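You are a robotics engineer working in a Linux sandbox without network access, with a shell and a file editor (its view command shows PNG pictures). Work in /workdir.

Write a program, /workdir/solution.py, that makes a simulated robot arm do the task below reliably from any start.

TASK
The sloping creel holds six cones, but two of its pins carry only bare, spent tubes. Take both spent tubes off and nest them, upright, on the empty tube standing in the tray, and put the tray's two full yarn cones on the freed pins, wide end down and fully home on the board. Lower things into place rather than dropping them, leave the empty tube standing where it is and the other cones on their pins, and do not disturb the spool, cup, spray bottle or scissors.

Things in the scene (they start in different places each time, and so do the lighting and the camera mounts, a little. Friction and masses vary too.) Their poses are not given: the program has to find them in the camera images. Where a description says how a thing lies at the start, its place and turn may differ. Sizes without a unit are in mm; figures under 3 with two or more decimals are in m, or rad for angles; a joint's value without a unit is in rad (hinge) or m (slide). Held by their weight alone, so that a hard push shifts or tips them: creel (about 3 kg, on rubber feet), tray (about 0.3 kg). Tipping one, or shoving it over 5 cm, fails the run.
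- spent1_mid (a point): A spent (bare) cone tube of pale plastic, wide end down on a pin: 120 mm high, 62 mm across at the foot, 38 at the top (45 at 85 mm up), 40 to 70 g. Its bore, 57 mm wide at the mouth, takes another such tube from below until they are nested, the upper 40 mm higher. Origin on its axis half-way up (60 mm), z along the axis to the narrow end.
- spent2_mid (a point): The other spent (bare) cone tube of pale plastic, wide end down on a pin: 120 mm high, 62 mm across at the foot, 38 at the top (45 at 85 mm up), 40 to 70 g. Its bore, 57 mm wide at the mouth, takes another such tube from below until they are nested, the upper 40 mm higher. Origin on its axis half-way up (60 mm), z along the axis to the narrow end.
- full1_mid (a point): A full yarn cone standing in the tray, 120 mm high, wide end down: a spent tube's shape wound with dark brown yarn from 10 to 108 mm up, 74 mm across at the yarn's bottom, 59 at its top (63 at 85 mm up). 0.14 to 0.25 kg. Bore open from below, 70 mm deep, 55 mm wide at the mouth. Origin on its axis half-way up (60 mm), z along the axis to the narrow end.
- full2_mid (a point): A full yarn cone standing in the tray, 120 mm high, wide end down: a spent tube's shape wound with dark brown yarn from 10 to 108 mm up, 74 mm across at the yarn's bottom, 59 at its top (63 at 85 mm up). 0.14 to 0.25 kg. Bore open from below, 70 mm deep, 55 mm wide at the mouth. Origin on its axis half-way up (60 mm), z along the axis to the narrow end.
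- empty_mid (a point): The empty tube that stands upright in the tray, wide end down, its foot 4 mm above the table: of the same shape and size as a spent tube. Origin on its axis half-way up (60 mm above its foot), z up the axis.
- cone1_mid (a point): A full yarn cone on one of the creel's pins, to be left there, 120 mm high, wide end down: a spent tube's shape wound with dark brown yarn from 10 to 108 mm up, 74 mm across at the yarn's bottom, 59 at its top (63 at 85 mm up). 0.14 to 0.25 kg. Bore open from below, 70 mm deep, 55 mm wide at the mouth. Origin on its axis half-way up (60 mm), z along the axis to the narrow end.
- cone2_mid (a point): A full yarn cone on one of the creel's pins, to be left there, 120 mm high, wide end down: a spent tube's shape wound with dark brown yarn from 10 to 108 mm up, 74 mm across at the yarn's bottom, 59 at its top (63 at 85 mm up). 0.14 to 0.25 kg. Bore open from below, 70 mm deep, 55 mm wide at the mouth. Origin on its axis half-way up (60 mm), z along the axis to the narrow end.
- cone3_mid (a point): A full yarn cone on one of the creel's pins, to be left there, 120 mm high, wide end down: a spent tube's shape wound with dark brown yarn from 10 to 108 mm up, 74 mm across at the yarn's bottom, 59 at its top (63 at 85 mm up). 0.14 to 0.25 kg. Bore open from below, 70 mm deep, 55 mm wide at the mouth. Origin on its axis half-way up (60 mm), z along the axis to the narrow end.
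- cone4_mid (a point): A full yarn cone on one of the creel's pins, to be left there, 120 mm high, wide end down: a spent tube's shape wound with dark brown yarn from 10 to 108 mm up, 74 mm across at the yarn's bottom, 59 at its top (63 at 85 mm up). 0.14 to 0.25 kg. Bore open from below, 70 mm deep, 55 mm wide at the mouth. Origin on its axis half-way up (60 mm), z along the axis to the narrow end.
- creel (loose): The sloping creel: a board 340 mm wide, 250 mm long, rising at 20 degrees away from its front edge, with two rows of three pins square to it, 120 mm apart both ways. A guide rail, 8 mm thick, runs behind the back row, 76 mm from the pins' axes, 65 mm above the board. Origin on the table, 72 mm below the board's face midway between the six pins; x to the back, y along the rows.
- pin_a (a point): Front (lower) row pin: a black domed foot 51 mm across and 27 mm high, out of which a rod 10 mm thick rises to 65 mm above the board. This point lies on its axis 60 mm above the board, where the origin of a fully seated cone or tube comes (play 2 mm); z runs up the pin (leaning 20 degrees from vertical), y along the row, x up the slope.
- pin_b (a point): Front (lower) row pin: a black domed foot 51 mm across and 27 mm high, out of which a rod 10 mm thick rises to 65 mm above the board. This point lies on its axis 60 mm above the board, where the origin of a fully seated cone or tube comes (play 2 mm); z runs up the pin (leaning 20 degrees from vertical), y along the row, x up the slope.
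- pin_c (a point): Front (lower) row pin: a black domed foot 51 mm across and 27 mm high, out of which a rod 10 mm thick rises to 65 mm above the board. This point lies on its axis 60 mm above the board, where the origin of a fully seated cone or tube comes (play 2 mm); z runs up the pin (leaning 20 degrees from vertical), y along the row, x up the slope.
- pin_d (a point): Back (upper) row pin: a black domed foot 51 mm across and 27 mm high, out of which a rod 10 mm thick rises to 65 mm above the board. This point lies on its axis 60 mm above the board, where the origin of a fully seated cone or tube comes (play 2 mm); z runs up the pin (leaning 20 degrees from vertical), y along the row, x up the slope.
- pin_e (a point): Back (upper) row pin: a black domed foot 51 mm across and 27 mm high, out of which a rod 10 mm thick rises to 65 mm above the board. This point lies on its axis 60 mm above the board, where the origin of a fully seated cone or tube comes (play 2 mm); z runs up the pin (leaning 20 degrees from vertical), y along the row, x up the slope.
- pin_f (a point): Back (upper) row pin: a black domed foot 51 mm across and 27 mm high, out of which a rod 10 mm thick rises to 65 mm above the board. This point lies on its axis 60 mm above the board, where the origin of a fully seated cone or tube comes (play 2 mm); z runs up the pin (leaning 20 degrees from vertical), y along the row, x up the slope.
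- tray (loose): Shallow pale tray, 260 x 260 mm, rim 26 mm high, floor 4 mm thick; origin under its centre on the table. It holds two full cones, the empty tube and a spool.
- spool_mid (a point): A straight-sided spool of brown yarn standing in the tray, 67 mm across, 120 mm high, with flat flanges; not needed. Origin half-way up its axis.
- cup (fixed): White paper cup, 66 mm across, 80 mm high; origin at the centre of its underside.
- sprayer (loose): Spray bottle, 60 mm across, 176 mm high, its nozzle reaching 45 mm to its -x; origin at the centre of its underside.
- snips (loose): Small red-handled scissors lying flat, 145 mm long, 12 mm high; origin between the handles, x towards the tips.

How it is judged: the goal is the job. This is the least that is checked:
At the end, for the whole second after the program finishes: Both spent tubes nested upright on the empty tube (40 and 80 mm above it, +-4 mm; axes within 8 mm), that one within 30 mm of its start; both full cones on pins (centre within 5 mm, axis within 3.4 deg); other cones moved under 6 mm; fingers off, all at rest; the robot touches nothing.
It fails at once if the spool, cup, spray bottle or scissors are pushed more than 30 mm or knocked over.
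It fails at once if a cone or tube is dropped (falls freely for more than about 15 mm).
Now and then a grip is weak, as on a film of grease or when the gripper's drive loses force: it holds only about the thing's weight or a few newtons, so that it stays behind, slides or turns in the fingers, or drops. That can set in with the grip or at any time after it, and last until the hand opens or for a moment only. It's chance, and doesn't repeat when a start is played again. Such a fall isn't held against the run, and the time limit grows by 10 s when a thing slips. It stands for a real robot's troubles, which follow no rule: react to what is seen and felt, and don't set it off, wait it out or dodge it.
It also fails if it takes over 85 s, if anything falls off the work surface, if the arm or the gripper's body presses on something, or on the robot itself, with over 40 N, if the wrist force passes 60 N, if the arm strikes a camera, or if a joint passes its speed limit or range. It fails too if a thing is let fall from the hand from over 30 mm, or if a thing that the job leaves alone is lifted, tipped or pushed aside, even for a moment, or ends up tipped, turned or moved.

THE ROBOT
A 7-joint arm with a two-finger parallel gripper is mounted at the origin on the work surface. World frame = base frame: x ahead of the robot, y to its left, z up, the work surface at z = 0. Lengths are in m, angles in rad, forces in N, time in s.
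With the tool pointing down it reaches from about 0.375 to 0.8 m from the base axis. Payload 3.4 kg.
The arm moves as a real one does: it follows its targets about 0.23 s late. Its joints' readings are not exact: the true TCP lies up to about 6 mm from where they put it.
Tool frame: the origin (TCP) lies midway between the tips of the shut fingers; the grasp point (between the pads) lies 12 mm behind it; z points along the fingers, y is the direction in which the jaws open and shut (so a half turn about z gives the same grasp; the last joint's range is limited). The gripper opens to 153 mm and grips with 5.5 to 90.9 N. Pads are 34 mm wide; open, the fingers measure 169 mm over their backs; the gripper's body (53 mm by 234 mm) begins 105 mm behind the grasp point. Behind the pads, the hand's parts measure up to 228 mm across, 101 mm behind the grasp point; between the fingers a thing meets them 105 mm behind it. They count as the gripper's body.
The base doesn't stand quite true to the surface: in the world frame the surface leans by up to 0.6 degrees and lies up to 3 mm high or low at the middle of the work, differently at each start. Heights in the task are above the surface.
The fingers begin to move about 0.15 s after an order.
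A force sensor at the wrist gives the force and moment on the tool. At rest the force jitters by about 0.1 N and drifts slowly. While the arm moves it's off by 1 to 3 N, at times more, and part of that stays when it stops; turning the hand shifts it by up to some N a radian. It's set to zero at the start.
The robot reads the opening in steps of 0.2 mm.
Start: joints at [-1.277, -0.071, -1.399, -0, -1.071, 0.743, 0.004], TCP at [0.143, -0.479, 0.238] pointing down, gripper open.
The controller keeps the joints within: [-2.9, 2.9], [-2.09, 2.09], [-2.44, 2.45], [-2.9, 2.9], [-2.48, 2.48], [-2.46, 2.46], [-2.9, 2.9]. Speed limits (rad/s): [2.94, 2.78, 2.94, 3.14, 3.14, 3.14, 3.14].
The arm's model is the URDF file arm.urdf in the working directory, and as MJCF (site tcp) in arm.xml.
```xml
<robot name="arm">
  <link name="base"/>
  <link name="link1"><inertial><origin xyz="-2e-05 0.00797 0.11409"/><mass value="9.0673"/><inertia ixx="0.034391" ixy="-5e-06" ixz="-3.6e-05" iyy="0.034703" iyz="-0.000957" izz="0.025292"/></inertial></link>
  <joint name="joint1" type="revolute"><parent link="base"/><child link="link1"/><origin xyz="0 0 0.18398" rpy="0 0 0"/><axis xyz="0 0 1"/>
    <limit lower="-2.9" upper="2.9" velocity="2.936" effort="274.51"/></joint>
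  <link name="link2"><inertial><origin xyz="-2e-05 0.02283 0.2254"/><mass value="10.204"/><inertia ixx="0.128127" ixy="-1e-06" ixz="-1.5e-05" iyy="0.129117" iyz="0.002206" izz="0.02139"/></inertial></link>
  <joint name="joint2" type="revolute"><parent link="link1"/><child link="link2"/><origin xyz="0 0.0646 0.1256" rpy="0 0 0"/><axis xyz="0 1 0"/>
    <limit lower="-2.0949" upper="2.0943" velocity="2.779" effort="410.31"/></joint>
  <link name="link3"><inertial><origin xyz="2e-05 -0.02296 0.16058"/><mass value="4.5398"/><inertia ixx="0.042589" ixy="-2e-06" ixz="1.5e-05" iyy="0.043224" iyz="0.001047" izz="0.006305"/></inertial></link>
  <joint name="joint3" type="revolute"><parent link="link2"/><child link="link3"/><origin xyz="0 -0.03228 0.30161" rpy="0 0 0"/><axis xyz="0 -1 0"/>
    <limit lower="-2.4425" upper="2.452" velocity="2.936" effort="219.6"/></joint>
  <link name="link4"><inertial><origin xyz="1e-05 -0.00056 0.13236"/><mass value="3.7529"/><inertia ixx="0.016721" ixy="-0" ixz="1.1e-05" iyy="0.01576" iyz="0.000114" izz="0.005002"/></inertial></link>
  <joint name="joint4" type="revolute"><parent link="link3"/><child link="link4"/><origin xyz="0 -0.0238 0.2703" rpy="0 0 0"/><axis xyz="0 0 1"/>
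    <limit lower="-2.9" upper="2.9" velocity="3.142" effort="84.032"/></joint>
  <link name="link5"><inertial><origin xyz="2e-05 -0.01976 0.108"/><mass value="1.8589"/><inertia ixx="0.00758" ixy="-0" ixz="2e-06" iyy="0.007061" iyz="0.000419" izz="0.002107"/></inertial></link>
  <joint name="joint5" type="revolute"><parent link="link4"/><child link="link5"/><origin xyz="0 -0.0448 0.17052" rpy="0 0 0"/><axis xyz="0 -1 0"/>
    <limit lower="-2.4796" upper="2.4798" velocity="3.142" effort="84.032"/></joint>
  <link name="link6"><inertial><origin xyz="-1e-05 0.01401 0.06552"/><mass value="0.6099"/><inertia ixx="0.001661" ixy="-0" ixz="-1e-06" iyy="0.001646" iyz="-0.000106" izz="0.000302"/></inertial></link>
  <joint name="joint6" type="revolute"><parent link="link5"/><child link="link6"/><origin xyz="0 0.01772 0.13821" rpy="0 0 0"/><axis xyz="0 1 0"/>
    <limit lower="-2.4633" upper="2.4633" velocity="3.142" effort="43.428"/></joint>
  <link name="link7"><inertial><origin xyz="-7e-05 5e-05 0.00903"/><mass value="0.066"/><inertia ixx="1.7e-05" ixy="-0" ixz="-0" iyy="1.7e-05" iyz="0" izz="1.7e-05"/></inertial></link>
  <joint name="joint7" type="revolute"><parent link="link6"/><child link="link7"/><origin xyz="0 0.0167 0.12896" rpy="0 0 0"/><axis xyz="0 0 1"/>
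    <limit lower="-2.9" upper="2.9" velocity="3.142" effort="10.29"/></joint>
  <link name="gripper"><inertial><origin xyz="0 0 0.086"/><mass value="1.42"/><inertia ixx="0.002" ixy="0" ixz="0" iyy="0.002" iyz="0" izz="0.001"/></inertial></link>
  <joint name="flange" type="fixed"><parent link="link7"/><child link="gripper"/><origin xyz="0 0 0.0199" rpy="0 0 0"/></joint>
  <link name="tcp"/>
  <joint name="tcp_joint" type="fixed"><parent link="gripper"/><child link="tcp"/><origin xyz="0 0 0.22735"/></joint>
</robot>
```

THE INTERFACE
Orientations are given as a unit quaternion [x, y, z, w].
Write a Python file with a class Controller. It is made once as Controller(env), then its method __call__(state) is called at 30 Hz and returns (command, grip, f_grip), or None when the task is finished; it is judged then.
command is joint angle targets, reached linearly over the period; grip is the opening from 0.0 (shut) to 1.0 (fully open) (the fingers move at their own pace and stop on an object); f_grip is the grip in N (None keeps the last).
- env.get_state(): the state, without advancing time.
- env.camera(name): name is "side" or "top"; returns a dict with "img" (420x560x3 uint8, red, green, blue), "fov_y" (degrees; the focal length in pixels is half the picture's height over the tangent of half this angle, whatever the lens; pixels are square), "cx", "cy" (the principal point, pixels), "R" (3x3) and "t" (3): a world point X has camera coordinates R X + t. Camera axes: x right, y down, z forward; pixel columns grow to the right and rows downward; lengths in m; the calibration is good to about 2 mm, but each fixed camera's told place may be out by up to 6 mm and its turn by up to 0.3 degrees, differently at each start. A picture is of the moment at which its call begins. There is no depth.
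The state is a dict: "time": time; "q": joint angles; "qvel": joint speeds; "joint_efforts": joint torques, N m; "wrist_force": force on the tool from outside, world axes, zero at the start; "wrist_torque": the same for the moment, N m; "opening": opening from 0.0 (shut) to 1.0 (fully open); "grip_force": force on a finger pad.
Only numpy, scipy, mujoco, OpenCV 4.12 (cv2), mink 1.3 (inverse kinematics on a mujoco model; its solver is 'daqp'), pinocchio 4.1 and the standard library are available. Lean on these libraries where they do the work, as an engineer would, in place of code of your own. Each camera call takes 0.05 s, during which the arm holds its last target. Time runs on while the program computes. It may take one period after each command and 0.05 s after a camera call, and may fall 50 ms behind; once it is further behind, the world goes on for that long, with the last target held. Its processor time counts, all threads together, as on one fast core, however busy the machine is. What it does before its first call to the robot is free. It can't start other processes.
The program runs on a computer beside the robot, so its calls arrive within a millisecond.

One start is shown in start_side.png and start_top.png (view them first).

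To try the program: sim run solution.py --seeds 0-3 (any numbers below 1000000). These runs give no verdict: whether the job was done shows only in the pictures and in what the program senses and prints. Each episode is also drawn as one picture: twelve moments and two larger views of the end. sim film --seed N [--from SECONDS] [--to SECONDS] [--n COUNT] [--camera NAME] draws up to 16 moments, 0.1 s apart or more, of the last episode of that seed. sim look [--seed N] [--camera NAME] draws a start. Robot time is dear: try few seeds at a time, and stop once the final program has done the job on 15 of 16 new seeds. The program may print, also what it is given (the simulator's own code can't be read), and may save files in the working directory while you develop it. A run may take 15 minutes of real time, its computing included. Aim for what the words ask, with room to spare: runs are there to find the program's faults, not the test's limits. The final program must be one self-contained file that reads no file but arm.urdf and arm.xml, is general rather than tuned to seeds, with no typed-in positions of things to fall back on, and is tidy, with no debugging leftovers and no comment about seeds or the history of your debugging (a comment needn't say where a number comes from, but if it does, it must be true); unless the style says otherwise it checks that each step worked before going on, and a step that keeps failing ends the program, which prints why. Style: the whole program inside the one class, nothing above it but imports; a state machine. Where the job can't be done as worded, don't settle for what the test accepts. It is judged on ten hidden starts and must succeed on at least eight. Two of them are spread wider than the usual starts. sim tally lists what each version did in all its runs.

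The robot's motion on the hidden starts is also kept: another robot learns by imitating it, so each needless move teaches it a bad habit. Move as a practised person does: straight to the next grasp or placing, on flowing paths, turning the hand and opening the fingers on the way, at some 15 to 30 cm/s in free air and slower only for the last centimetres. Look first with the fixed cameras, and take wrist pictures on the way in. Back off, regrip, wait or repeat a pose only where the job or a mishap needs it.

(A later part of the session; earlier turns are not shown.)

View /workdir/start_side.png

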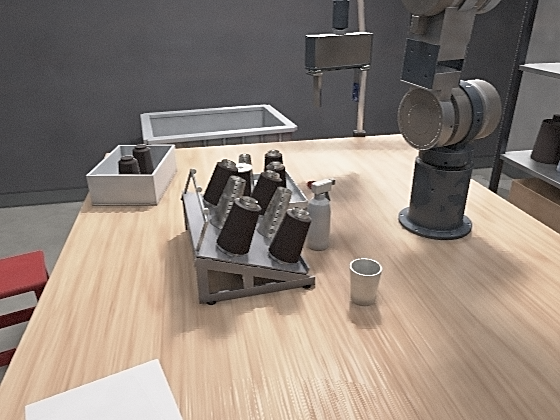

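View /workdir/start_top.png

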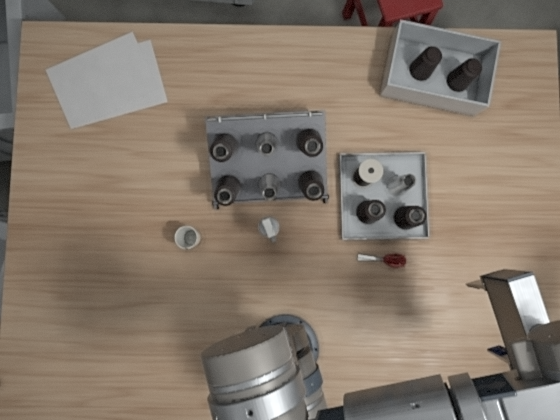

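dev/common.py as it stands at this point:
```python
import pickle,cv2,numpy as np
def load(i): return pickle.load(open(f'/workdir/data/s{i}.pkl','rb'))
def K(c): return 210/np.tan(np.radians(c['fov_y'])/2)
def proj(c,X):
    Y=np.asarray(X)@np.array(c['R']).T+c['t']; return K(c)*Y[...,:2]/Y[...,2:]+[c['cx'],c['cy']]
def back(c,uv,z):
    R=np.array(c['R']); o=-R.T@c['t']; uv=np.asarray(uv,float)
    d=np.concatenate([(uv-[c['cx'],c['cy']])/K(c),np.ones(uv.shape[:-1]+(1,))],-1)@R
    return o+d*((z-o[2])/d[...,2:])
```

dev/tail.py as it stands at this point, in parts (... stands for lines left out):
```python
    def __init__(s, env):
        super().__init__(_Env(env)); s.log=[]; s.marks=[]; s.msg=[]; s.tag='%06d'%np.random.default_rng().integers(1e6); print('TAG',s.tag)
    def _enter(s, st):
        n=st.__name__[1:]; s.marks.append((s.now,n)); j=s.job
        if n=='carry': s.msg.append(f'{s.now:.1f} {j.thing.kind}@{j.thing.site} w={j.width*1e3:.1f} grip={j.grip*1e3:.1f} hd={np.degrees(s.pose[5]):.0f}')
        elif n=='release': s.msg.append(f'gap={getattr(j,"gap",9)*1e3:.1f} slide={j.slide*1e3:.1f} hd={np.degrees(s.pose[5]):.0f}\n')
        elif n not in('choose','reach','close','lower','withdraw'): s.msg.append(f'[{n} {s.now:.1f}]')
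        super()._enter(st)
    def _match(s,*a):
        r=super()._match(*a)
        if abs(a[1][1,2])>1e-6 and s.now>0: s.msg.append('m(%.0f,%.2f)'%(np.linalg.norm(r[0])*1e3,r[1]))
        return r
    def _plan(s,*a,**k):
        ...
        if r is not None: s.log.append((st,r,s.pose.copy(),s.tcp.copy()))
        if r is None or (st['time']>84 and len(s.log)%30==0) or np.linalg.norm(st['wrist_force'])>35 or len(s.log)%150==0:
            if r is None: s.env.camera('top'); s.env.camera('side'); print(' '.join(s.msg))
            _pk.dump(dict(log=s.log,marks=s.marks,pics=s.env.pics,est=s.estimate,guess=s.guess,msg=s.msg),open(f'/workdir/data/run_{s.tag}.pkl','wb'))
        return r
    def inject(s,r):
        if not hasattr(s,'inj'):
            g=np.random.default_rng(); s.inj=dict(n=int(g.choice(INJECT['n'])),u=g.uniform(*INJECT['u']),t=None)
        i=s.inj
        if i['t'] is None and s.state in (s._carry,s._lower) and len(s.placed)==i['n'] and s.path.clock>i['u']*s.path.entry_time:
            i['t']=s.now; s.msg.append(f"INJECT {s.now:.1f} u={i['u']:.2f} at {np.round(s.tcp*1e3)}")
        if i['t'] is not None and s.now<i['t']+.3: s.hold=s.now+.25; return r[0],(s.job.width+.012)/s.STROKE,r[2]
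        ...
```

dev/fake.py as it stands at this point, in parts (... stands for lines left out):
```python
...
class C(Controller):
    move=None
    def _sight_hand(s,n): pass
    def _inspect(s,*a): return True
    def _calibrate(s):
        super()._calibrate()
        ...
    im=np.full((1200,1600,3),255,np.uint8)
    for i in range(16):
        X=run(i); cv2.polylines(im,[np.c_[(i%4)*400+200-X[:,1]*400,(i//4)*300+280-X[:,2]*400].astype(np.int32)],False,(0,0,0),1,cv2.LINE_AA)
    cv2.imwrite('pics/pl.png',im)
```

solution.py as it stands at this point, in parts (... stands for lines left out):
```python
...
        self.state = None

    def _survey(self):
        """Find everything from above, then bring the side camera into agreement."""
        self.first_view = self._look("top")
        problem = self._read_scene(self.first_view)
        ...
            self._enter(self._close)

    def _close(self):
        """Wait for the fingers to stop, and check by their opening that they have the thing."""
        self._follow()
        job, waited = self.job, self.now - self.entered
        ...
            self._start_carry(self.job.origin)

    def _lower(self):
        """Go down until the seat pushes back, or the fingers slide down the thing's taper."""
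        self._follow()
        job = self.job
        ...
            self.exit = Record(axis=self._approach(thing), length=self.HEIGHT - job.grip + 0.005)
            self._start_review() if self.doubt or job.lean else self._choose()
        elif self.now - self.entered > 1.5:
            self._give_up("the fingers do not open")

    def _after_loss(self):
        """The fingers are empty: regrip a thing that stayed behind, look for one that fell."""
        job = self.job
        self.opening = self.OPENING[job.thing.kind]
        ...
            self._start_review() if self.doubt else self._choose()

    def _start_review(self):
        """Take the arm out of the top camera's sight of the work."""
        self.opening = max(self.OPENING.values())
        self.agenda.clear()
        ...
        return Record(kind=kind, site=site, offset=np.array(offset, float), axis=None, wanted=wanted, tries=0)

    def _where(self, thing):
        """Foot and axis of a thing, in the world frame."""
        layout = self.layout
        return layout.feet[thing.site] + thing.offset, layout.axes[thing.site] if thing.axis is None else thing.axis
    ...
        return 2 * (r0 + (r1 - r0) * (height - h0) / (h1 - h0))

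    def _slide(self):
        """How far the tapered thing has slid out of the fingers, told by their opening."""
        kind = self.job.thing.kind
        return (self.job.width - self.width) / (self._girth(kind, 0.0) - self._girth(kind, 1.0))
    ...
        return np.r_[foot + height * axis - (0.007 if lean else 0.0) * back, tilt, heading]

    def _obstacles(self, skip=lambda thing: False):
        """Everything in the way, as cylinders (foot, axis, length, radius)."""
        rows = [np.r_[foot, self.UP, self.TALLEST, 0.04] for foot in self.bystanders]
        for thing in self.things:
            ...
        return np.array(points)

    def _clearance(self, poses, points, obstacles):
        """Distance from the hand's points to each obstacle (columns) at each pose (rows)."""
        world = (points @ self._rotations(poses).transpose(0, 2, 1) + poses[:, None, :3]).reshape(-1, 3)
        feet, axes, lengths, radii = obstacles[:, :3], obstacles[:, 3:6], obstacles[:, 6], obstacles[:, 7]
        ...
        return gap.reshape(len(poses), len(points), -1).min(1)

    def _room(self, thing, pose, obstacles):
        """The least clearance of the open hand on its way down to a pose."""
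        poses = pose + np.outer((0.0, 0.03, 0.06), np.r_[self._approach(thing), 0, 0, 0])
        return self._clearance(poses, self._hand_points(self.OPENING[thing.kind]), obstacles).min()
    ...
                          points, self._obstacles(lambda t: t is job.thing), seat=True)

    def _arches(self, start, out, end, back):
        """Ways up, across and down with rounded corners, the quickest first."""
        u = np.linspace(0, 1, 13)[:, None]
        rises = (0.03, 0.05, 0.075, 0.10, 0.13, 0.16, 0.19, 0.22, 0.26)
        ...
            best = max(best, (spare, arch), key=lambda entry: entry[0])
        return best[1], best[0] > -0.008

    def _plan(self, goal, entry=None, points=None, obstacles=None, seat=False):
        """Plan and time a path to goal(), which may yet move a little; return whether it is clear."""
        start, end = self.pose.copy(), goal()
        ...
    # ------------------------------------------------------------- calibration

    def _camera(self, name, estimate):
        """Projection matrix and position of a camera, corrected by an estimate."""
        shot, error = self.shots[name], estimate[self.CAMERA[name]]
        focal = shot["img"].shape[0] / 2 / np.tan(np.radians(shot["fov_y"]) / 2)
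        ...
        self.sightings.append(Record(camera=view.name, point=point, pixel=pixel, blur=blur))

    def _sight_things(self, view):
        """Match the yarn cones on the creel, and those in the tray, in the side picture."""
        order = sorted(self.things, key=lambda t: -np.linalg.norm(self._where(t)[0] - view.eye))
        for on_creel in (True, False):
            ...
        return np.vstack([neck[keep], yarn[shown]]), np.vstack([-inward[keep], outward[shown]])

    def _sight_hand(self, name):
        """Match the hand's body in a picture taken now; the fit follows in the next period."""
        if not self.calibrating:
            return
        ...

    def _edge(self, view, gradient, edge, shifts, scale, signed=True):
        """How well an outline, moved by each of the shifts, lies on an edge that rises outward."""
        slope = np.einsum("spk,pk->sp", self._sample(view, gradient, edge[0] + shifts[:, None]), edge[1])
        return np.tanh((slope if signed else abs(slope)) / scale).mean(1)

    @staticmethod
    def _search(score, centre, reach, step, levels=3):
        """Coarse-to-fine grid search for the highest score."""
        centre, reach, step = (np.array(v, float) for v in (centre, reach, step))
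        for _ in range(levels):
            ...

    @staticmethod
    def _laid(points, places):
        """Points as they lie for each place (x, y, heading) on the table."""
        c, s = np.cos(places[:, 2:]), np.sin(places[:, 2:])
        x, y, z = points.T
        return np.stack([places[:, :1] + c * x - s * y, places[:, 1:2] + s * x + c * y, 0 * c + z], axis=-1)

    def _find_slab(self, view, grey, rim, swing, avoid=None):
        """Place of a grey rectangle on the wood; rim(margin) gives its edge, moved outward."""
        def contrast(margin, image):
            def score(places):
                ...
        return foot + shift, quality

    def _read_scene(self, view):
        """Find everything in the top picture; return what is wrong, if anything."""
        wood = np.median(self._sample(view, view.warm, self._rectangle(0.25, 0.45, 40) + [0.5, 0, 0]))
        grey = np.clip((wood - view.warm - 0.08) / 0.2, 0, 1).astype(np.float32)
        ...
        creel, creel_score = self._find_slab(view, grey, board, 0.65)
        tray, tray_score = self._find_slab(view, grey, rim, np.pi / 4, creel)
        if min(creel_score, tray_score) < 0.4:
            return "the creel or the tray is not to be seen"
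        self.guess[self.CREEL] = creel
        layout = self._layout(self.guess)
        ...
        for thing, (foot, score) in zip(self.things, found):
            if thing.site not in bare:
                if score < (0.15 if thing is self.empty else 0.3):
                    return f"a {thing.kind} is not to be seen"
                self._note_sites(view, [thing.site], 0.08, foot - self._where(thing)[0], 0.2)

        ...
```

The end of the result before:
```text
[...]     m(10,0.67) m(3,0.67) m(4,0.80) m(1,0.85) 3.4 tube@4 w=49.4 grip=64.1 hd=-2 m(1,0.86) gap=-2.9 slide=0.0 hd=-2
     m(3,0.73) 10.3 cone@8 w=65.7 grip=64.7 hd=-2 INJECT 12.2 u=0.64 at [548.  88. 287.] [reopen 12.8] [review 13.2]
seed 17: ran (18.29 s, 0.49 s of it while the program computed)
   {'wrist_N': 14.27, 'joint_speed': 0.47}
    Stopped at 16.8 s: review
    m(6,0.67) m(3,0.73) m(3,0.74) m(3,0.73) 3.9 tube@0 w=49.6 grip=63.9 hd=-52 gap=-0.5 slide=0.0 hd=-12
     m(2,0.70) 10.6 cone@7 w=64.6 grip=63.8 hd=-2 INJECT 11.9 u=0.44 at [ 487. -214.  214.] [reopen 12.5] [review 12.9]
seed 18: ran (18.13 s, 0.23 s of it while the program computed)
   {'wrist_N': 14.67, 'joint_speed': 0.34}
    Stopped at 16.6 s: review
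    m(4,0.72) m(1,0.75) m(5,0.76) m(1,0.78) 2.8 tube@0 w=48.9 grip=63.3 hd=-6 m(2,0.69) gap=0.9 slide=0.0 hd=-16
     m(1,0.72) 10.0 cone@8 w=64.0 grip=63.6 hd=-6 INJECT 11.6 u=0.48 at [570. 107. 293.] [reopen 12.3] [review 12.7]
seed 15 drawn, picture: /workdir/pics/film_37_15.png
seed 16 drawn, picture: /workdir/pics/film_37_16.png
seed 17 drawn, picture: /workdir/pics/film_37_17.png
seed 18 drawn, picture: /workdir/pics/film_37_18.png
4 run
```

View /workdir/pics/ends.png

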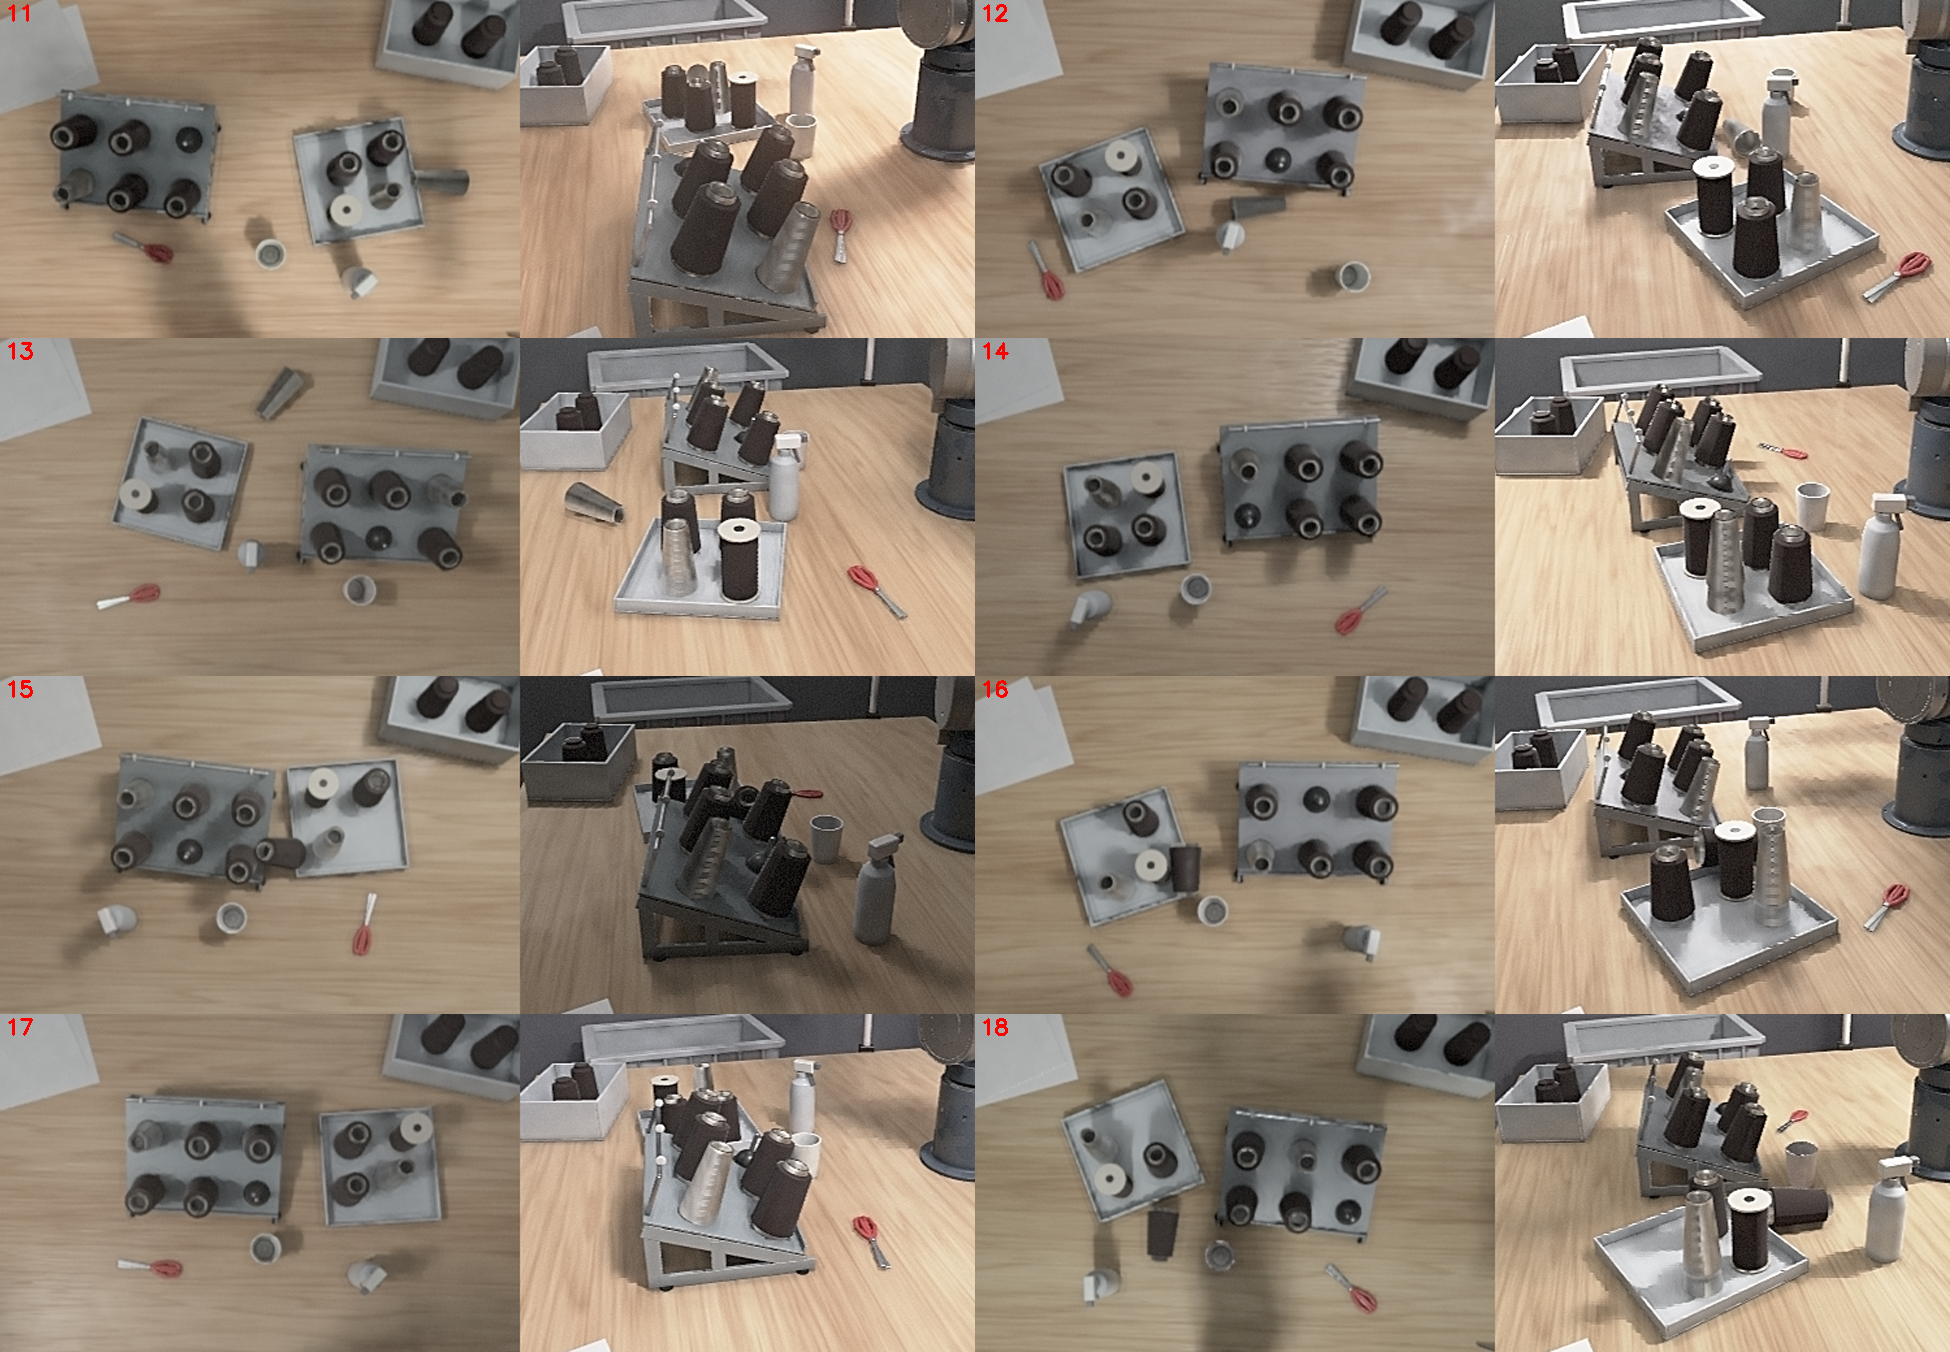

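```bash
cd /workdir; mkdir -p data/drop; cp data/r1[1-8].pkl data/drop/; cat > solution.py <<'E'
from bisect import insort
from copy import copy
from itertools import product
from types import SimpleNamespace as Record

import cv2
import mink
import mujoco
import numpy as np
from scipy.optimize import least_squares
from scipy.spatial.transform import Rotation


class Controller:
    """Swaps the creel's two spent tubes for the tray's two full cones.

    States: survey, then for each thing reach > close > carry > lower > release, then withdraw.
    Mishaps lead to halt (set a sliding thing back), reopen (the fingers are empty) and review
    (stand back and find everything again). A thing found lying is stood up and gripped afresh.

    Cameras, joint readings and table are each a few millimetres out, so all are fitted together
    to pictures of the things and of the hand. A pose is (x, y, z, tilt about x, tilt about y,
    heading of the jaws). A thing is at a site (six pins, four spots in the tray) plus an offset.
    """

    UP = np.array([0.0, 0.0, 1.0])
    PERIOD = 1 / 30

    # Turned shapes, as (height above the foot, radius) at both ends.
    SHAPES = {"tube": ((0.0, 0.031), (0.120, 0.019)),
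              "cone": ((0.010, 0.037), (0.108, 0.0295)),
              "spool": ((0.0, 0.0335), (0.120, 0.0335))}
    NECK = ((0.108, 0.0202), (0.120, 0.019))
    HEIGHT = 0.120
    NEST_RISE = 0.040
    SPRAYER_HEIGHT = 0.176
    TRAY_FLOOR = 0.004
    LEAST_MATCH = {"tube": 0.15, "cone": 0.3, "spool": 0.3}

    # The creel, in the board's frame: up the slope, along the rows, out of the board.
    SLOPE = np.radians(20)
    BOARD_HEIGHT = 0.072
    BOARD_CENTRE = np.array([0.018, 0.0, 0.0])
    PINS = np.array([[-0.06, -0.12, 0], [-0.06, 0, 0], [-0.06, 0.12, 0],
                     [0.06, -0.12, 0], [0.06, 0, 0], [0.06, 0.12, 0]])
    PIN_PLAY = 0.002  # resting cones hang this far down the slope from their pins' axes
    LOOSE = 10  # the site of a thing that is neither on a pin nor where it started

    # The hand.
    STROKE = 0.153
    GRIP_HEIGHTS = (0.062, 0.080)
    OPENING = {"tube": 0.080, "cone": 0.092}
    GRIP_FORCE = {"tube": 18.0, "cone": 25.0}
    SEAT_FORCE = {"tube": 2.5, "cone": 4.0}
    MAX_TRIES = 5

    # Motion.
    SPEED = 0.28
    CREEP = 0.014
    ACCEL = 0.7
    TURN_RATE = 1.3
    NEAREST = 0.42  # paths bend round the base at this distance

    # Parts of the fitted vector, and how far each may be from its first guess.
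    CAMERA = {"top": slice(0, 6), "side": slice(6, 12)}
    JOINTS, TABLE, CREEL, SPOTS = slice(12, 19), slice(19, 22), slice(22, 25), slice(25, 33)
    SPREAD = np.r_[([0.0035] * 3 + [0.0026] * 3) * 2, [0.0025] * 7, 0.002, 0.005, 0.005, [0.1] * 11]

    def __init__(self, env):
        cv2.setNumThreads(0)
        self.env = env
        self.model = mujoco.MjModel.from_xml_path("arm.xml")
        self.data = mujoco.MjData(self.model)
        self.arm = mink.Configuration(self.model)
        self.tool_task = mink.FrameTask("tcp", "site", 1.0, 0.3)
        self.posture_task = mink.PostureTask(self.model, [0, 0, 0.002, 0.003, 0.003, 0.003, 0])
        self.limits = [mink.ConfigurationLimit(self.model, gain=0.5, min_distance_from_limits=0.06)]
        self.guess = np.zeros(len(self.SPREAD))
        self.estimate = self.guess.copy()
        self.joint_error = np.zeros(7)
        self.sightings, self.shots, self.agenda, self.forces = [], {}, [], []
        self.width = self.opening = self.STROKE
        self.force = self.GRIP_FORCE["tube"]
        self.pose = self.path = self.job = None
        self.exit = Record(axis=np.zeros(3), length=0.0)
        self.calibrating, self.doubt, self.reviews = True, False, 0
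        self.now = self.entered = 0.0
        self.state = self._survey

    def __call__(self, sensed):
        self.dt, self.now = min(sensed["time"] - self.now, 0.1), sensed["time"]
        width = sensed["opening"] * self.STROKE
        self.closing, self.width = self.width - width, width
        self.forces = self.forces[-14:] + [np.array(sensed["wrist_force"])]
        q = np.array(sensed["q"])
        self.tcp, tool = self._kinematics(q + self.joint_error)
        if self.pose is None:
            self.arm.update(q)
            self.posture_task.set_target(q)
            self.pose = np.r_[self.tcp, 0, 0, np.arctan2(tool[1, 1], tool[0, 1])]
        self.state()
        if self.state is None:
            return None
        if self.agenda and self.now >= self.agenda[0][0]:
            _, action, arguments = self.agenda.pop(0)
            action(*arguments)
        self._solve(self.arm, self.pose)
        return self.arm.q - self.joint_error, self.opening / self.STROKE, self.force

    # ------------------------------------------------------------------ states

    def _enter(self, state):
        self.state, self.entered = state, self.now

    def _later(self, delay, action, *arguments):
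        insort(self.agenda, (self.now + delay, action, arguments), key=lambda entry: entry[0])

    def _give_up(self, why):
        print(f"Stopped at {self.now:.1f} s: {why}.")
        self.state = None

    def _survey(self):
        """Find everything from above, then bring the side camera into agreement."""
        self.first_view = self._look("top")
        problem = self._read_scene(self.first_view)
        if problem:
            return self._give_up(problem)
        self._sight_cones(self._look("side"))
        self._calibrate()
        self._start_job()
        if self.state is not None:
            span = self.path.times[-1]
            for delay, name in ((0.8, "top"), (0.35 * span + 0.6, "top"), (span - 0.6, "side")):
                self._later(delay, self._sight_hand, name)

    def _start_job(self):
        """Set off for the next thing, or withdraw when none is left."""
        self.job = job = self._next_job()
        if job is None:
            end = self.pose + np.r_[0.11 * self.exit.axis, 0, 0, 0]
            self._plan(lambda: end)
            return self._enter(self._withdraw)
        job.thing.tries += 1
        if job.thing.tries > self.MAX_TRIES:
            return self._give_up(f"a {job.thing.kind} is still not in place after {self.MAX_TRIES} tries")
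        if not self._plan_reach():
            return self._give_up(f"a {job.thing.kind} is where the hand cannot get at it")
        self._enter(self._reach)

    def _reach(self):
        self._follow()
        if self.path.clock >= self.path.exit_time:
            self.opening = self.OPENING[self.job.thing.kind]
            if np.linalg.norm(self.forces[-1] - np.median(self.forces, axis=0)) > 12:
                self.pose[:3] = self.tcp
                self.exit = Record(axis=self._approach(self.job.thing), length=0.06)
                return self._start_review()
        if self.path.clock >= self.path.times[-1] + 0.1:
            self.opening, self.force = 0.0, self.GRIP_FORCE[self.job.thing.kind]
            if any(t.placed and not t.seen for t in self.things):
                self._later(0.1, self._inspect_from_above)
            else:
                self._later(0.15, self._sight_hand, "side")
            self._enter(self._close)

    def _close(self):
        """Wait for the fingers to stop, and check by their opening that they have the thing."""
        self._follow()
        job, waited = self.job, self.now - self.entered
        if waited < 0.3 or (self.closing > 0.0005 and waited < 1.5):
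            return None
        if self.doubt or abs(self.width - self._girth(job.thing.kind, job.grip)) > 0.009:
            self.doubt, self.exit.length = True, 0.065
            return self._let_go()
        job.grip = (self.tcp - self._pose_on(job.thing, 0.0, job.lean, job.heading)[:3]) @ self._where(job.thing)[1]
        job.width, job.start = self.width, self.tcp.copy()
        self._start_carry(job.target)
        if not any(t.placed for t in self.things):
            self._later(self.path.entry_time - 0.5, self._sight_hand, "side")

    def _start_carry(self, target):
        self.job.target = target
        if not self._plan_carry():
            return self._give_up(f"there is no clear way to set the {target.kind} down")
        self._enter(self._carry)

    def _carry(self):
        self._follow()
        job = self.job
        if not self._still_held():
            self._after_loss()
        elif job.slide > 0.010 and job.rise < 0.04 and not job.returning:
            job.returning = True
            self._enter(self._halt)
        elif self.path.clock > self.path.entry_time + 0.25:
            self.rest_force = np.median(self.forces, axis=0)
            self._enter(self._lower)

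    def _halt(self):
        """The thing slides as it is lifted: stop, then set it back to grip it afresh."""
        if not self._still_held():
            self._after_loss()
        elif self.now - self.entered > 0.35:
            self.exit.length = 0.0
            self._start_carry(self.job.origin)

    def _lower(self):
        """Go down until the seat pushes back, or the fingers slide down the thing's taper."""
        self._follow()
        job = self.job
        if not self._still_held():
            return self._after_loss()
        axis = self._approach(job.target)
        gap = (self.tcp - self.path.goal()[:3]) @ axis
        push = (np.mean(self.forces[-2:], axis=0) - self.rest_force) @ axis
        wedged = job.slide - self._slide()
        near = gap < (0.02 if job.lean else 0.004)
        if (push > self.SEAT_FORCE[job.thing.kind] or wedged > 0.005) if near else (push > 8.0 or wedged > 0.015):
            self.pose[:3] += ((self.tcp - self.pose[:3]) @ axis + 0.0005) * axis
            if gap < (0.025 if job.lean or job.returning else 0.008):
                self.doubt = bool(self.doubt or job.lean or abs(gap) > 0.012 + job.slide / 2)
                self.opening = self.width + 0.024
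                return self._enter(self._release)
        elif self.path.clock < self.path.times[-1] + 0.4:
            return None
        if job.returning:
            return self._give_up(f"the {job.thing.kind} will neither go into place nor back where it was")
        job.returning = self.doubt = True
        self.exit = Record(axis=axis, length=max(0.02, self.path.entry - gap))
        self._start_carry(job.origin)

    def _release(self):
        job = self.job
        if self.width > self.opening - 0.022:
            self._settle(job.thing, job.target, placed=not (job.returning or job.lean))
            self.exit = Record(axis=self._approach(job.thing), length=self.HEIGHT - job.grip + 0.005)
            self._go_on()
        elif self.now - self.entered > 1.5:
            self._give_up("the fingers do not open")

    def _after_loss(self):
        """The fingers are empty: regrip a thing that stayed behind, look for one that fell."""
        job = self.job
        self.doubt = bool(job.lean or job.lift > 0.012)
        self.exit = Record(axis=self._approach(job.thing), length=0.0)
        if self.state == self._lower:
            self.pose[:3] = self.tcp
            self.exit = Record(axis=self._approach(job.target), length=0.04)
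        self._let_go()

    def _let_go(self):
        self.opening = self.OPENING[self.job.thing.kind]
        self._enter(self._reopen)

    def _reopen(self):
        if self.now - self.entered > 0.3:
            self._go_on()

    def _go_on(self):
        if self.doubt:
            self._start_review()
        else:
            self._start_job()

    def _start_review(self):
        """Take the arm out of the top camera's sight of the work."""
        self.reviews += 1
        if self.reviews > self.MAX_TRIES:
            return self._give_up("things keep going astray")
        self.agenda.clear()
        self.calibrating = self.doubt = False
        self.last_view = None
        bearing = np.copysign(1.3, self.tcp[1])
        end = np.r_[0.48 * np.cos(bearing), 0.48 * np.sin(bearing), 0.28, 0, 0, max(0.0, bearing)]
        self._plan(lambda: end, Record(axis=self.UP, length=0.0), self._hand_points(self.opening), self._obstacles())
        self._enter(self._review)

    def _review(self):
        """Once nothing rolls any more, find everything again and carry on from there."""
        self._follow()
        if self.path.clock < self.path.times[-1] + 0.3 or self.now - self.entered < 0.3:
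            return None
        before, view = self.last_view, self._look("top")
        self.last_view, self.entered = view, self.now
        if before is None or (self._astir(before, view) and self.path.clock < self.path.times[-1] + 6):
            return None
        problem = self._read_changes(view)
        if problem:
            return self._give_up(problem)
        if all(t.placed for t in self.things if t.wanted):
            return self._enter(None)
        self.exit = Record(axis=np.zeros(3), length=0.0)
        self._start_job()

    def _withdraw(self):
        """Back off the last cone and check the result in both cameras."""
        self._follow()
        if self.path.clock > self.path.times[-1] + 0.2:
            self._inspect_from_above()
            self._inspect_from_side()
            if self.doubt:
                self.exit.length = 0.0
                self._start_review()
            else:
                self._enter(None)

    # ----------------------------------------------------------------- the job

    def _next_job(self):
        """Strays first; else alternate between creel and tray, so that the hand never crosses empty."""
        waiting = [t for t in self.things if t.wanted and not t.placed]
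        if not waiting:
            return None
        tubes, cones = ([t for t in waiting if t.kind == kind] for kind in ("tube", "cone"))
        pins = [t.site for t in cones if t.site < 6] + self._free_pins()
        stack = self._where(self.empty)[0]
        if pins and cones and not any(t.site == self.LOOSE for t in tubes):
            # The cone nearer the stack goes first, while the stack is still low.
            thing = min(cones, key=lambda t: (6 <= t.site < self.LOOSE, t.site == self.LOOSE,
                                              np.linalg.norm((self._where(t)[0] - stack) * [0.7, 1, 1])))
            target = self._thing("cone", pins[0], self.PIN_PLAY * self.layout.creel[:, 0])
        else:
            thing = min(tubes, key=lambda t: (t.site != self.LOOSE, np.linalg.norm(self._where(t)[0] - self.tcp)))
            target = self._next_nest()
        return Record(thing=thing, target=target, origin=copy(thing), lean=0.0,
                      slide=0.0, rise=0.0, lift=0.0, returning=False)

    def _free_pins(self):
        return [pin for pin in range(6) if not any(t.site == pin for t in self.things)]

    def _stack(self):
        return sorted((t for t in self.things if t.site == self.empty.site), key=lambda t: t.offset[2])

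    def _next_nest(self):
        return self._thing("tube", self.empty.site, self._stack()[-1].offset + self.NEST_RISE * self.UP)

    @staticmethod
    def _thing(kind, site, offset=(0, 0, 0), lying=None, wanted=False):
        """A thing, or a place for one; lying is the axis of a thing that has fallen over."""
        return Record(kind=kind, site=site, offset=np.array(offset, float), lying=lying,
                      wanted=wanted, placed=False, seen=False, tries=0)

    @staticmethod
    def _settle(thing, place, placed=False):
        thing.site, thing.offset, thing.lying, thing.placed = place.site, place.offset, place.lying, placed

    def _where(self, thing):
        """Foot and axis of a thing, in the world frame."""
        axis = self.layout.axes[thing.site] if thing.lying is None else thing.lying
        return self.layout.feet[thing.site] + thing.offset, axis

    def _approach(self, thing):
        """The side from which a thing is reached: along its axis, or from above if it lies."""
        return self.layout.axes[thing.site]

    def _ground(self, point):
        """The point on the table, or on the tray's floor, below a point."""
        in_tray = cv2.pointPolygonTest(self.rim[:, :2].astype(np.float32), tuple(point[:2]), False) > 0
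        normal, floor = self.layout.axes[6], self.layout.feet[6]
        return point - ((point - floor) @ normal + (0.0 if in_tray else self.TRAY_FLOOR)) * normal

    def _girth(self, kind, height):
        (h0, r0), (h1, r1) = self.SHAPES[kind]
        return 2 * (r0 + (r1 - r0) * (height - h0) / (h1 - h0))

    def _taper(self, kind):
        return self._girth(kind, 0.0) - self._girth(kind, 1.0)

    def _slide(self):
        """How far the tapered thing has slid out of the fingers, told by their opening."""
        return (self.job.width - self.width) / self._taper(self.job.thing.kind)

    def _still_held(self):
        """Keep track of how far the hand has risen, the thing has slid, and it has left its seat."""
        job = self.job
        if self.width < self._girth(job.thing.kind, self.HEIGHT) - 0.003:
            return False
        job.slide = max(job.slide, self._slide())
        job.rise = max(job.rise, np.linalg.norm(self.tcp - job.start))
        job.lift = max(job.lift, job.rise - job.slide)
        return True

    # ------------------------------------------------------------------- grips

    @staticmethod
    def _rotations(poses):
        poses = np.atleast_2d(poses)
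        c, s, o = np.cos(poses[:, 5]), np.sin(poses[:, 5]), np.zeros(len(poses))
        down = np.stack([-s, c, o, c, s, o, o, o, o - 1], axis=1).reshape(-1, 3, 3)
        return Rotation.from_rotvec(np.c_[poses[:, 3:5], o]).as_matrix() @ down

    def _pose_on(self, thing, height, lean, heading):
        """The hand's pose for a grip at a height on a thing, the fingers leaning off the thing's axis."""
        foot, axis = self._where(thing)
        back = cv2.Rodrigues(lean * np.array([np.cos(heading), np.sin(heading), 0.0]))[0] @ axis
        tilt = np.array([-back[1], back[0]]) / np.sinc(np.arccos(min(back[2], 1.0)) / np.pi)
        return np.r_[foot + height * axis - (0.006 if lean else 0.0) * back, tilt, heading]

    def _obstacles(self, skip=lambda thing: False):
        """Everything in the way, as cylinders (foot, axis, length, radius)."""
        layout = self.layout
        up_slope, along, normal = layout.creel.T
        rows = [np.r_[foot, self.UP, self.SPRAYER_HEIGHT, 0.04] for foot in self.bystanders]
        for thing in self.things:
            if not skip(thing):
                foot, axis = self._where(thing)
                rows += [np.r_[foot, axis, top, self._girth(thing.kind, top - 0.04) / 2] for top in (0.06, 0.12)]
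        rows += [np.r_[layout.feet[pin], normal, 0.065, 0.005] for pin in self._free_pins()]
        side = layout.feet[3] - 0.05 * along
        rows.append(np.r_[side + 0.076 * up_slope + 0.065 * normal, along, 0.34, 0.007])
        for run in (-0.165, -0.11, -0.04, 0.04):
            under = (side + run * up_slope) * [1, 1, 0.5]
            rows.append(np.r_[under, along, 0.34, under[2]])
        rows += [np.r_[a, (b - a) / 0.26, 0.26, 0.004] for a, b in zip(self.rim, np.roll(self.rim, 1, axis=0))]
        return np.array(rows)

    @staticmethod
    def _hand_points(width):
        """Points, in the tool frame, on the fingers and on the body."""
        points = [(x, side * (width / 2 + y), z) for x, side, (y, z) in product(
            (-0.017, 0.0, 0.017), (-1, 1), ((0, 0), (0.008, 0), (0.010, -0.04), (0.014, -0.08)))]
        points += product((-0.0265, 0.0, 0.0265), np.linspace(-0.117, 0.117, 9), [-0.113])
        points += product((-0.0265, 0.0265), np.linspace(-0.117, 0.117, 5), [-0.18])
        return np.array(points)

    def _clearance(self, poses, points, obstacles):
        """Distance from the hand's points to each obstacle (columns) at each pose (rows)."""
        world = (points @ self._rotations(poses).transpose(0, 2, 1) + poses[:, None, :3]).reshape(-1, 3)
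        world, obstacles = world.astype(np.float32), obstacles.astype(np.float32)
        feet, axes, lengths, radii = obstacles[:, :3], obstacles[:, 3:6], obstacles[:, 6], obstacles[:, 7]
        along = world @ axes.T - (feet * axes).sum(1)
        square = (world ** 2).sum(1)[:, None] - 2 * world @ feet.T + (feet ** 2).sum(1)
        out = np.sqrt(np.maximum(square - along ** 2, 0)) - radii
        over = abs(along - lengths / 2) - lengths / 2
        gap = np.sqrt(np.maximum(out, 0) ** 2 + np.maximum(over, 0) ** 2) + np.minimum(np.maximum(out, over), 0)
        return gap.reshape(len(poses), len(points), -1).min(1)

    def _room(self, thing, pose, obstacles):
        """The least clearance of the open hand on its way down to a pose."""
        poses = pose + np.outer((0.0, 0.03, 0.06), np.r_[self._approach(thing), 0, 0, 0])
        return self._clearance(poses, self._hand_points(self.OPENING[thing.kind]), obstacles).min()

    def _best_heading(self, place, height, obstacles):
        """Room and heading for a grip along the axis: jaws up the slope, unless something is in the way."""
        foot, _ = self._where(place)
        usual = self.estimate[self.CREEL][2]
        options = []
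        for turn in sorted(np.radians(np.arange(-90, 131, 10)), key=abs):
            if usual + turn > np.arctan2(foot[1], foot[0]) - 1.15:  # the last joint's range
                room = min(self._room(place, self._pose_on(place, height, 0.0, usual + turn), obstacles), 0.013)
                options.append((room - 0.005 * abs(turn), room, usual + turn))
                if room >= 0.013:
                    break
        return max(options)[1:]

    def _choose_grip(self, job):
        """The deepest grip that leaves the hand room at both ends of the move."""
        at_pick = self._obstacles(lambda t: t is job.thing)
        at_place = self._obstacles(lambda t: t is job.thing or t.site == job.target.site)
        options = []
        for height in self.GRIP_HEIGHTS:
            rooms, headings = zip(self._best_heading(job.thing, height, at_pick),
                                  self._best_heading(job.target, height, at_place))
            merit = min(rooms) - 0.1 * height - 0.005 * abs(np.array(headings) - self.estimate[self.CREEL][2]).sum()
            options.append((merit, min(rooms), height, *headings))
        _, room, job.grip, job.heading, job.place_heading = max(options)
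        return room > 0.002

    def _choose_righting(self, job):
        """A slanted grip on a lying thing, and a bare spot on the table where it can be stood up."""
        thing, obstacles = job.thing, self._obstacles(lambda t: t is job.thing)
        foot, axis = self._where(thing)

        def within_range(heading, point):
            middle = np.arctan2(point[1], point[0]) + np.pi / 2
            return middle + (heading - middle + np.pi) % (2 * np.pi) - np.pi

        spots = sorted(self._bare_spots(self.last_view), key=lambda spot: np.linalg.norm(spot - foot))
        for slant, job.grip, sign in product(np.radians([50, 65]), (0.07, 0.05, 0.09), (-1, 1)):
            job.lean = sign * slant
            job.heading = within_range(np.arctan2(axis[1], axis[0]) - sign * np.pi / 2, foot)
            pick = self._pose_on(thing, job.grip, job.lean, job.heading)
            if self._room(thing, pick, obstacles) < 0.003 or not self._reachable([pick]):
                continue
            for spot, skew in product(spots, (0.0,) if sign < 0 else (-0.6, 0.6)):
                job.target = self._thing(thing.kind, self.LOOSE, spot)
                job.place_heading = within_range(np.arctan2(spot[1], spot[0]) - sign * np.pi / 2 + skew, spot)
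                place = self._pose_on(job.target, job.grip, job.lean, job.place_heading)
                if self._room(job.target, place, obstacles) > 0.025 and self._reachable([pick, place]):
                    return True
        return False

    # ------------------------------------------------------------------- paths

    def _plan_reach(self):
        job = self.job
        thing = job.thing
        if not (self._choose_grip if thing.lying is None else self._choose_righting)(job):
            return False
        entry = Record(axis=self._approach(thing), length=0.06 if job.lean else self.HEIGHT - job.grip + 0.012)
        clear = self._plan(lambda: self._pose_on(thing, job.grip, job.lean, job.heading), entry,
                           self._hand_points(self.OPENING[thing.kind]), self._obstacles())
        self.exit = Record(axis=entry.axis, length=0.06 if thing.site < 6 or job.lean else 0.03)
        return clear

    def _plan_carry(self):
        job = self.job
        target, heading = job.target, job.heading if job.returning else job.place_heading
        foot, axis = self._where(job.origin)
        grasp = self._pose_on(job.origin, job.grip + job.slide, job.lean, job.heading)
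        held = np.vstack([foot] + [self._circle(foot, axis, height, self._girth(target.kind, height) / 2, 10)
                                   for height in (0.0, 0.1)])
        points = np.vstack([self._hand_points(job.width), (held - grasp[:3]) @ self._rotations(grasp)[0]])
        length = 0.11 if target.site == self.empty.site else 0.08 if target.site < 6 else 0.045
        return self._plan(lambda: self._pose_on(target, job.grip + job.slide, job.lean, heading),
                          Record(axis=self._approach(target), length=length), points,
                          self._obstacles(lambda t: t is job.thing), seat=True)

    def _arches(self, start, out, end, back):
        """Ways up, across and down with rounded corners, the quickest first."""
        u = np.linspace(0, 1, 13)[:, None]
        rises = (0.03, 0.05, 0.075, 0.10, 0.13, 0.16, 0.19, 0.22, 0.26)
        options = []
        for rise, fall, sweep in product(rises if out.any() else [0.0], rises[:7], (0.05, 0.10, 0.20)):
            a, b = start[:3] + rise * out, end[:3] + fall * back
            span = np.linalg.norm(b - a) + 1e-6
            sweep = min(sweep, 0.48 * span)
            cost = span + sum(leg - 0.38 * min(leg, sweep) + 0.002 / min(leg, sweep) for leg in (rise, fall) if leg)
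            options.append((cost, a, b, sweep * (b - a) / span))
        for _, a, b, leg in sorted(options, key=lambda option: option[0]):
            line = np.vstack([(1 - u) ** 2 * start[:3] + 2 * u * (1 - u) * a + u ** 2 * (a + leg),
                              a + leg + u[1:-1] * (b - a - 2 * leg),
                              (1 - u) ** 2 * (b - leg) + 2 * u * (1 - u) * b + u ** 2 * end[:3]])
            if np.linalg.norm(b - a) > 0.3:
                middle, across = (a + b) / 2 * [1, 1, 0], self._run(line[:, :2])[:, None]
                across /= across[-1]
                line += 4 * across * (1 - across) * middle * max(0.0, self.NEAREST / np.linalg.norm(middle) - 1)
            run = self._run(line)
            turned = np.minimum(run / run[-1] / 0.95, 1)[:, None]
            yield np.c_[line, start[3:] + turned ** 2 * (3 - 2 * turned) * (end[3:] - start[3:])]

    @staticmethod
    def _run(line):
        return np.r_[0, np.cumsum(np.linalg.norm(np.diff(line, axis=0), axis=1) + 1e-9)]

    def _clear_arch(self, start, out, end, back, points, obstacles, margin):
        """The quickest arch that keeps its distance, or else the roomiest; and whether that is clear."""
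        ends = self._clearance(np.array([start, end]), points, obstacles) - 0.003
        best = (-np.inf, None)
        for arch in self._arches(start, out, end, back):
            away = [np.linalg.norm(arch[:, :3] - pose[:3], axis=1)[:, None] for pose in (start, end)]
            needed = np.minimum(margin, np.minimum(ends[0] + 0.06 * away[0], ends[1] + 0.06 * away[1]))
            gaps = self._clearance(arch, points, obstacles)
            spare = (gaps - needed).min()
            if spare >= 0:
                return arch, True
            best = max(best, (spare, arch, (gaps > np.minimum(needed, 0.004)).all()), key=lambda option: option[0])
        return best[1:]

    def _plan(self, goal, entry=None, points=None, obstacles=None, seat=False):
        """Plan a path to goal(), which may yet move a little, and return whether it is clear.

        The path leaves along self.exit and arrives along entry; to seat a thing it creeps on past the goal.
        """
        start, end = self.pose.copy(), goal()
        corners, clear = np.array([start, end]), True
        beyond = 0.025 if seat else 0.0
        if entry:
            out, back = np.r_[self.exit.axis, 0, 0, 0], np.r_[entry.axis, 0, 0, 0]
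            above = (start - end) @ back
            aside = (start - end - above * back) * [1, 1, 1, 0.1, 0.1, 0.1]
            if np.linalg.norm(aside) < 0.01 + 0.25 * max(above - entry.length, 0):
                corners = np.array([start, end + min(0.7 * above, entry.length) * back, end])
            else:
                arch, clear = self._clear_arch(start + self.exit.length * out, out[:3], end + entry.length * back,
                                               back[:3], points, obstacles, 0.03 if seat else 0.02)
                corners = np.vstack([start, arch, end])
            corners = np.vstack([corners, end - beyond * back])
        run = self._run(corners[:, :3])
        at, step = np.linspace(0, run[-1], int(run[-1] / 0.001) + 3, retstep=True)
        poses = np.stack([np.interp(at, run, column) for column in corners.T], axis=1)
        left, straight = run[-1] - beyond - at, entry.length if entry else 0.0
        limit = np.full(len(at), self.SPEED)
        if seat:
            limit[left < straight - 0.015] = 0.11
            limit = np.minimum.reduce([limit, 0.025 + 6.0 * at, np.maximum(self.CREEP, 5.0 * (left - 0.001))])
        times = self._timing(poses, at, step, limit)
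        self.path = Record(poses=poses, times=times, clock=0.0, goal=goal, planned=end, shift=np.zeros(6),
                           entry=straight, entry_time=np.interp(-straight, -left, times),
                           exit_time=np.interp(self.exit.length, at, times))
        return clear

    def _timing(self, poses, at, step, limit):
        """Times along a path, from rest to rest, within the limits on speed, turning and acceleration."""
        rate = cv2.blur(np.gradient(poses, step, axis=0), (1, 41))
        bend = np.linalg.norm(np.gradient(rate[:, :3], step, axis=0), axis=1)
        speed = np.minimum.reduce([limit, np.sqrt(1.5 * self.ACCEL / (bend + 1e-6)),
                                   self.TURN_RATE / (np.linalg.norm(rate[:, 3:], axis=1) + 1e-6)])
        speed[[0, -1]] = 0.0
        ramp = speed ** 2 / (2 * self.ACCEL)
        ramp = np.minimum(np.minimum.accumulate(ramp - at) + at,
                          np.minimum.accumulate((ramp + 0.7 * at)[::-1])[::-1] - 0.7 * at)
        speed = np.sqrt(2 * self.ACCEL * np.maximum(ramp, 0))
        return np.r_[0, np.cumsum(2 * step / (speed[1:] + speed[:-1]))]

    def _follow(self):
        """Advance along the path, easing in whatever has been learnt since it was planned."""
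        path = self.path
        path.clock += self.dt if path.clock else self.PERIOD
        path.shift += 0.25 * (path.goal() - path.planned - path.shift)
        self.joint_error += 0.25 * (self.estimate[self.JOINTS] - self.joint_error)
        self.pose = np.array([np.interp(path.clock, path.times, column) for column in path.poses.T]) + path.shift

    def _kinematics(self, q):
        self.data.qpos[:] = q
        mujoco.mj_kinematics(self.model, self.data)
        site = self.data.site("tcp")
        return site.xpos.copy(), site.xmat.reshape(3, 3).copy()

    def _solve(self, arm, pose):
        self.tool_task.set_target(mink.SE3.from_rotation_and_translation(
            mink.SO3.from_matrix(self._rotations(pose)[0]), pose[:3]))
        for _ in range(2):
            step = mink.solve_ik(arm, [self.tool_task, self.posture_task], 1.0, "daqp",
                                 damping=1e-5, limits=self.limits)
            arm.integrate_inplace(step, 1.0)

    def _reachable(self, poses):
        """Whether the arm can go through poses from above, without a flip and clear of base and table."""
        arm, stops = mink.Configuration(self.model, self.arm.q), [self.pose]
        for pose in poses:
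            over = pose + [0, 0, 0.15, 0, 0, 0]
            stops += [over, pose, over]
        for a, b in zip(stops, stops[1:]):
            for pose in np.linspace(a, b, 4 + int(12 * np.linalg.norm(b - a))):
                before = arm.q
                self._solve(arm, pose)
                wrist = np.array([arm.data.body(link).xpos for link in ("link5", "link6")])
                if abs(arm.q - before).max() > 0.25 or wrist[:, 2].min() < 0.2:
                    return False
            if (np.linalg.norm(self.tool_task.compute_error(arm)) > 0.003
                    or np.linalg.norm(wrist[:, :2], axis=1).min() < 0.24):
                return False
        return True

    # ------------------------------------------------------------- calibration

    def _camera(self, name, estimate):
        """Projection matrix and position of a camera, corrected by an estimate."""
        shot, error = self.shots[name], estimate[self.CAMERA[name]]
        focal = shot["img"].shape[0] / 2 / np.tan(np.radians(shot["fov_y"]) / 2)
        lens = np.array([[focal, 0, shot["cx"]], [0, focal, shot["cy"]], [0, 0, 1]])
        turn = np.array(shot["R"])
        return Record(name=name, matrix=lens @ cv2.Rodrigues(error[3:])[0] @ turn,
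                      eye=error[:3] - turn.T @ shot["t"], across=turn[:2])

    def _creel_frame(self, heading):
        return cv2.Rodrigues(heading * self.UP)[0] @ cv2.Rodrigues(np.array([0, -self.SLOPE, 0]))[0]

    def _layout(self, estimate):
        """Feet and axes of the sites on the leaning table."""
        rise, *tilt = estimate[self.TABLE]
        x, y, heading = estimate[self.CREEL]
        lean, creel = cv2.Rodrigues(np.r_[tilt, 0])[0], self._creel_frame(heading)
        feet = np.vstack([self.PINS @ creel.T + [x, y, self.BOARD_HEIGHT],
                          np.c_[estimate[self.SPOTS].reshape(4, 2), [self.TRAY_FLOOR] * 4]])
        middle = np.r_[self.guess[self.CREEL][0], 0, 0]
        return Record(feet=np.vstack([(feet - middle) @ lean.T + middle + rise * self.UP, np.zeros(3)]),
                      axes=np.array([creel[:, 2]] * 6 + [self.UP] * 5) @ lean.T, creel=lean @ creel)

    def _calibrate(self):
        """Fit the errors of cameras, joints and table, and the things' places, to all sightings."""
        def misfit(scaled):
            estimate = self.guess + scaled * self.SPREAD
            layout = self._layout(estimate)
            cameras = {name: self._camera(name, estimate) for name in self.shots}
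            errors = np.concatenate([
                (self._project(cameras[s.camera], s.point(estimate, layout)) - s.pixel) / s.blur
                for s in self.sightings])
            return np.r_[scaled, errors / (1 + errors ** 2 / 6) ** 0.25]  # a false match counts for little

        start = (self.estimate - self.guess) / self.SPREAD
        self.estimate = self.guess + self.SPREAD * least_squares(misfit, start, max_nfev=4, ftol=1e-2).x
        self.layout = self._layout(self.estimate)

    def _note_sites(self, view, sites, shift, blur):
        """Record that the things on these sites were seen shifted from where they were expected."""
        def point(_, layout):
            return (layout.feet[sites] + 0.08 * layout.axes[sites]).mean(0)

        pixel = self._project(view, point(None, self.layout) + shift)
        self.sightings.append(Record(camera=view.name, point=point, pixel=pixel, blur=blur))

    def _sight_cones(self, view):
        """Match the yarn cones on the creel, and those in the tray, in the side picture."""
        for on_creel in (True, False):
            group = [t for t in self.things if t.kind == "cone" and (t.site < 6) == on_creel]
            match = self._match_from_side(view, group, 0.02)
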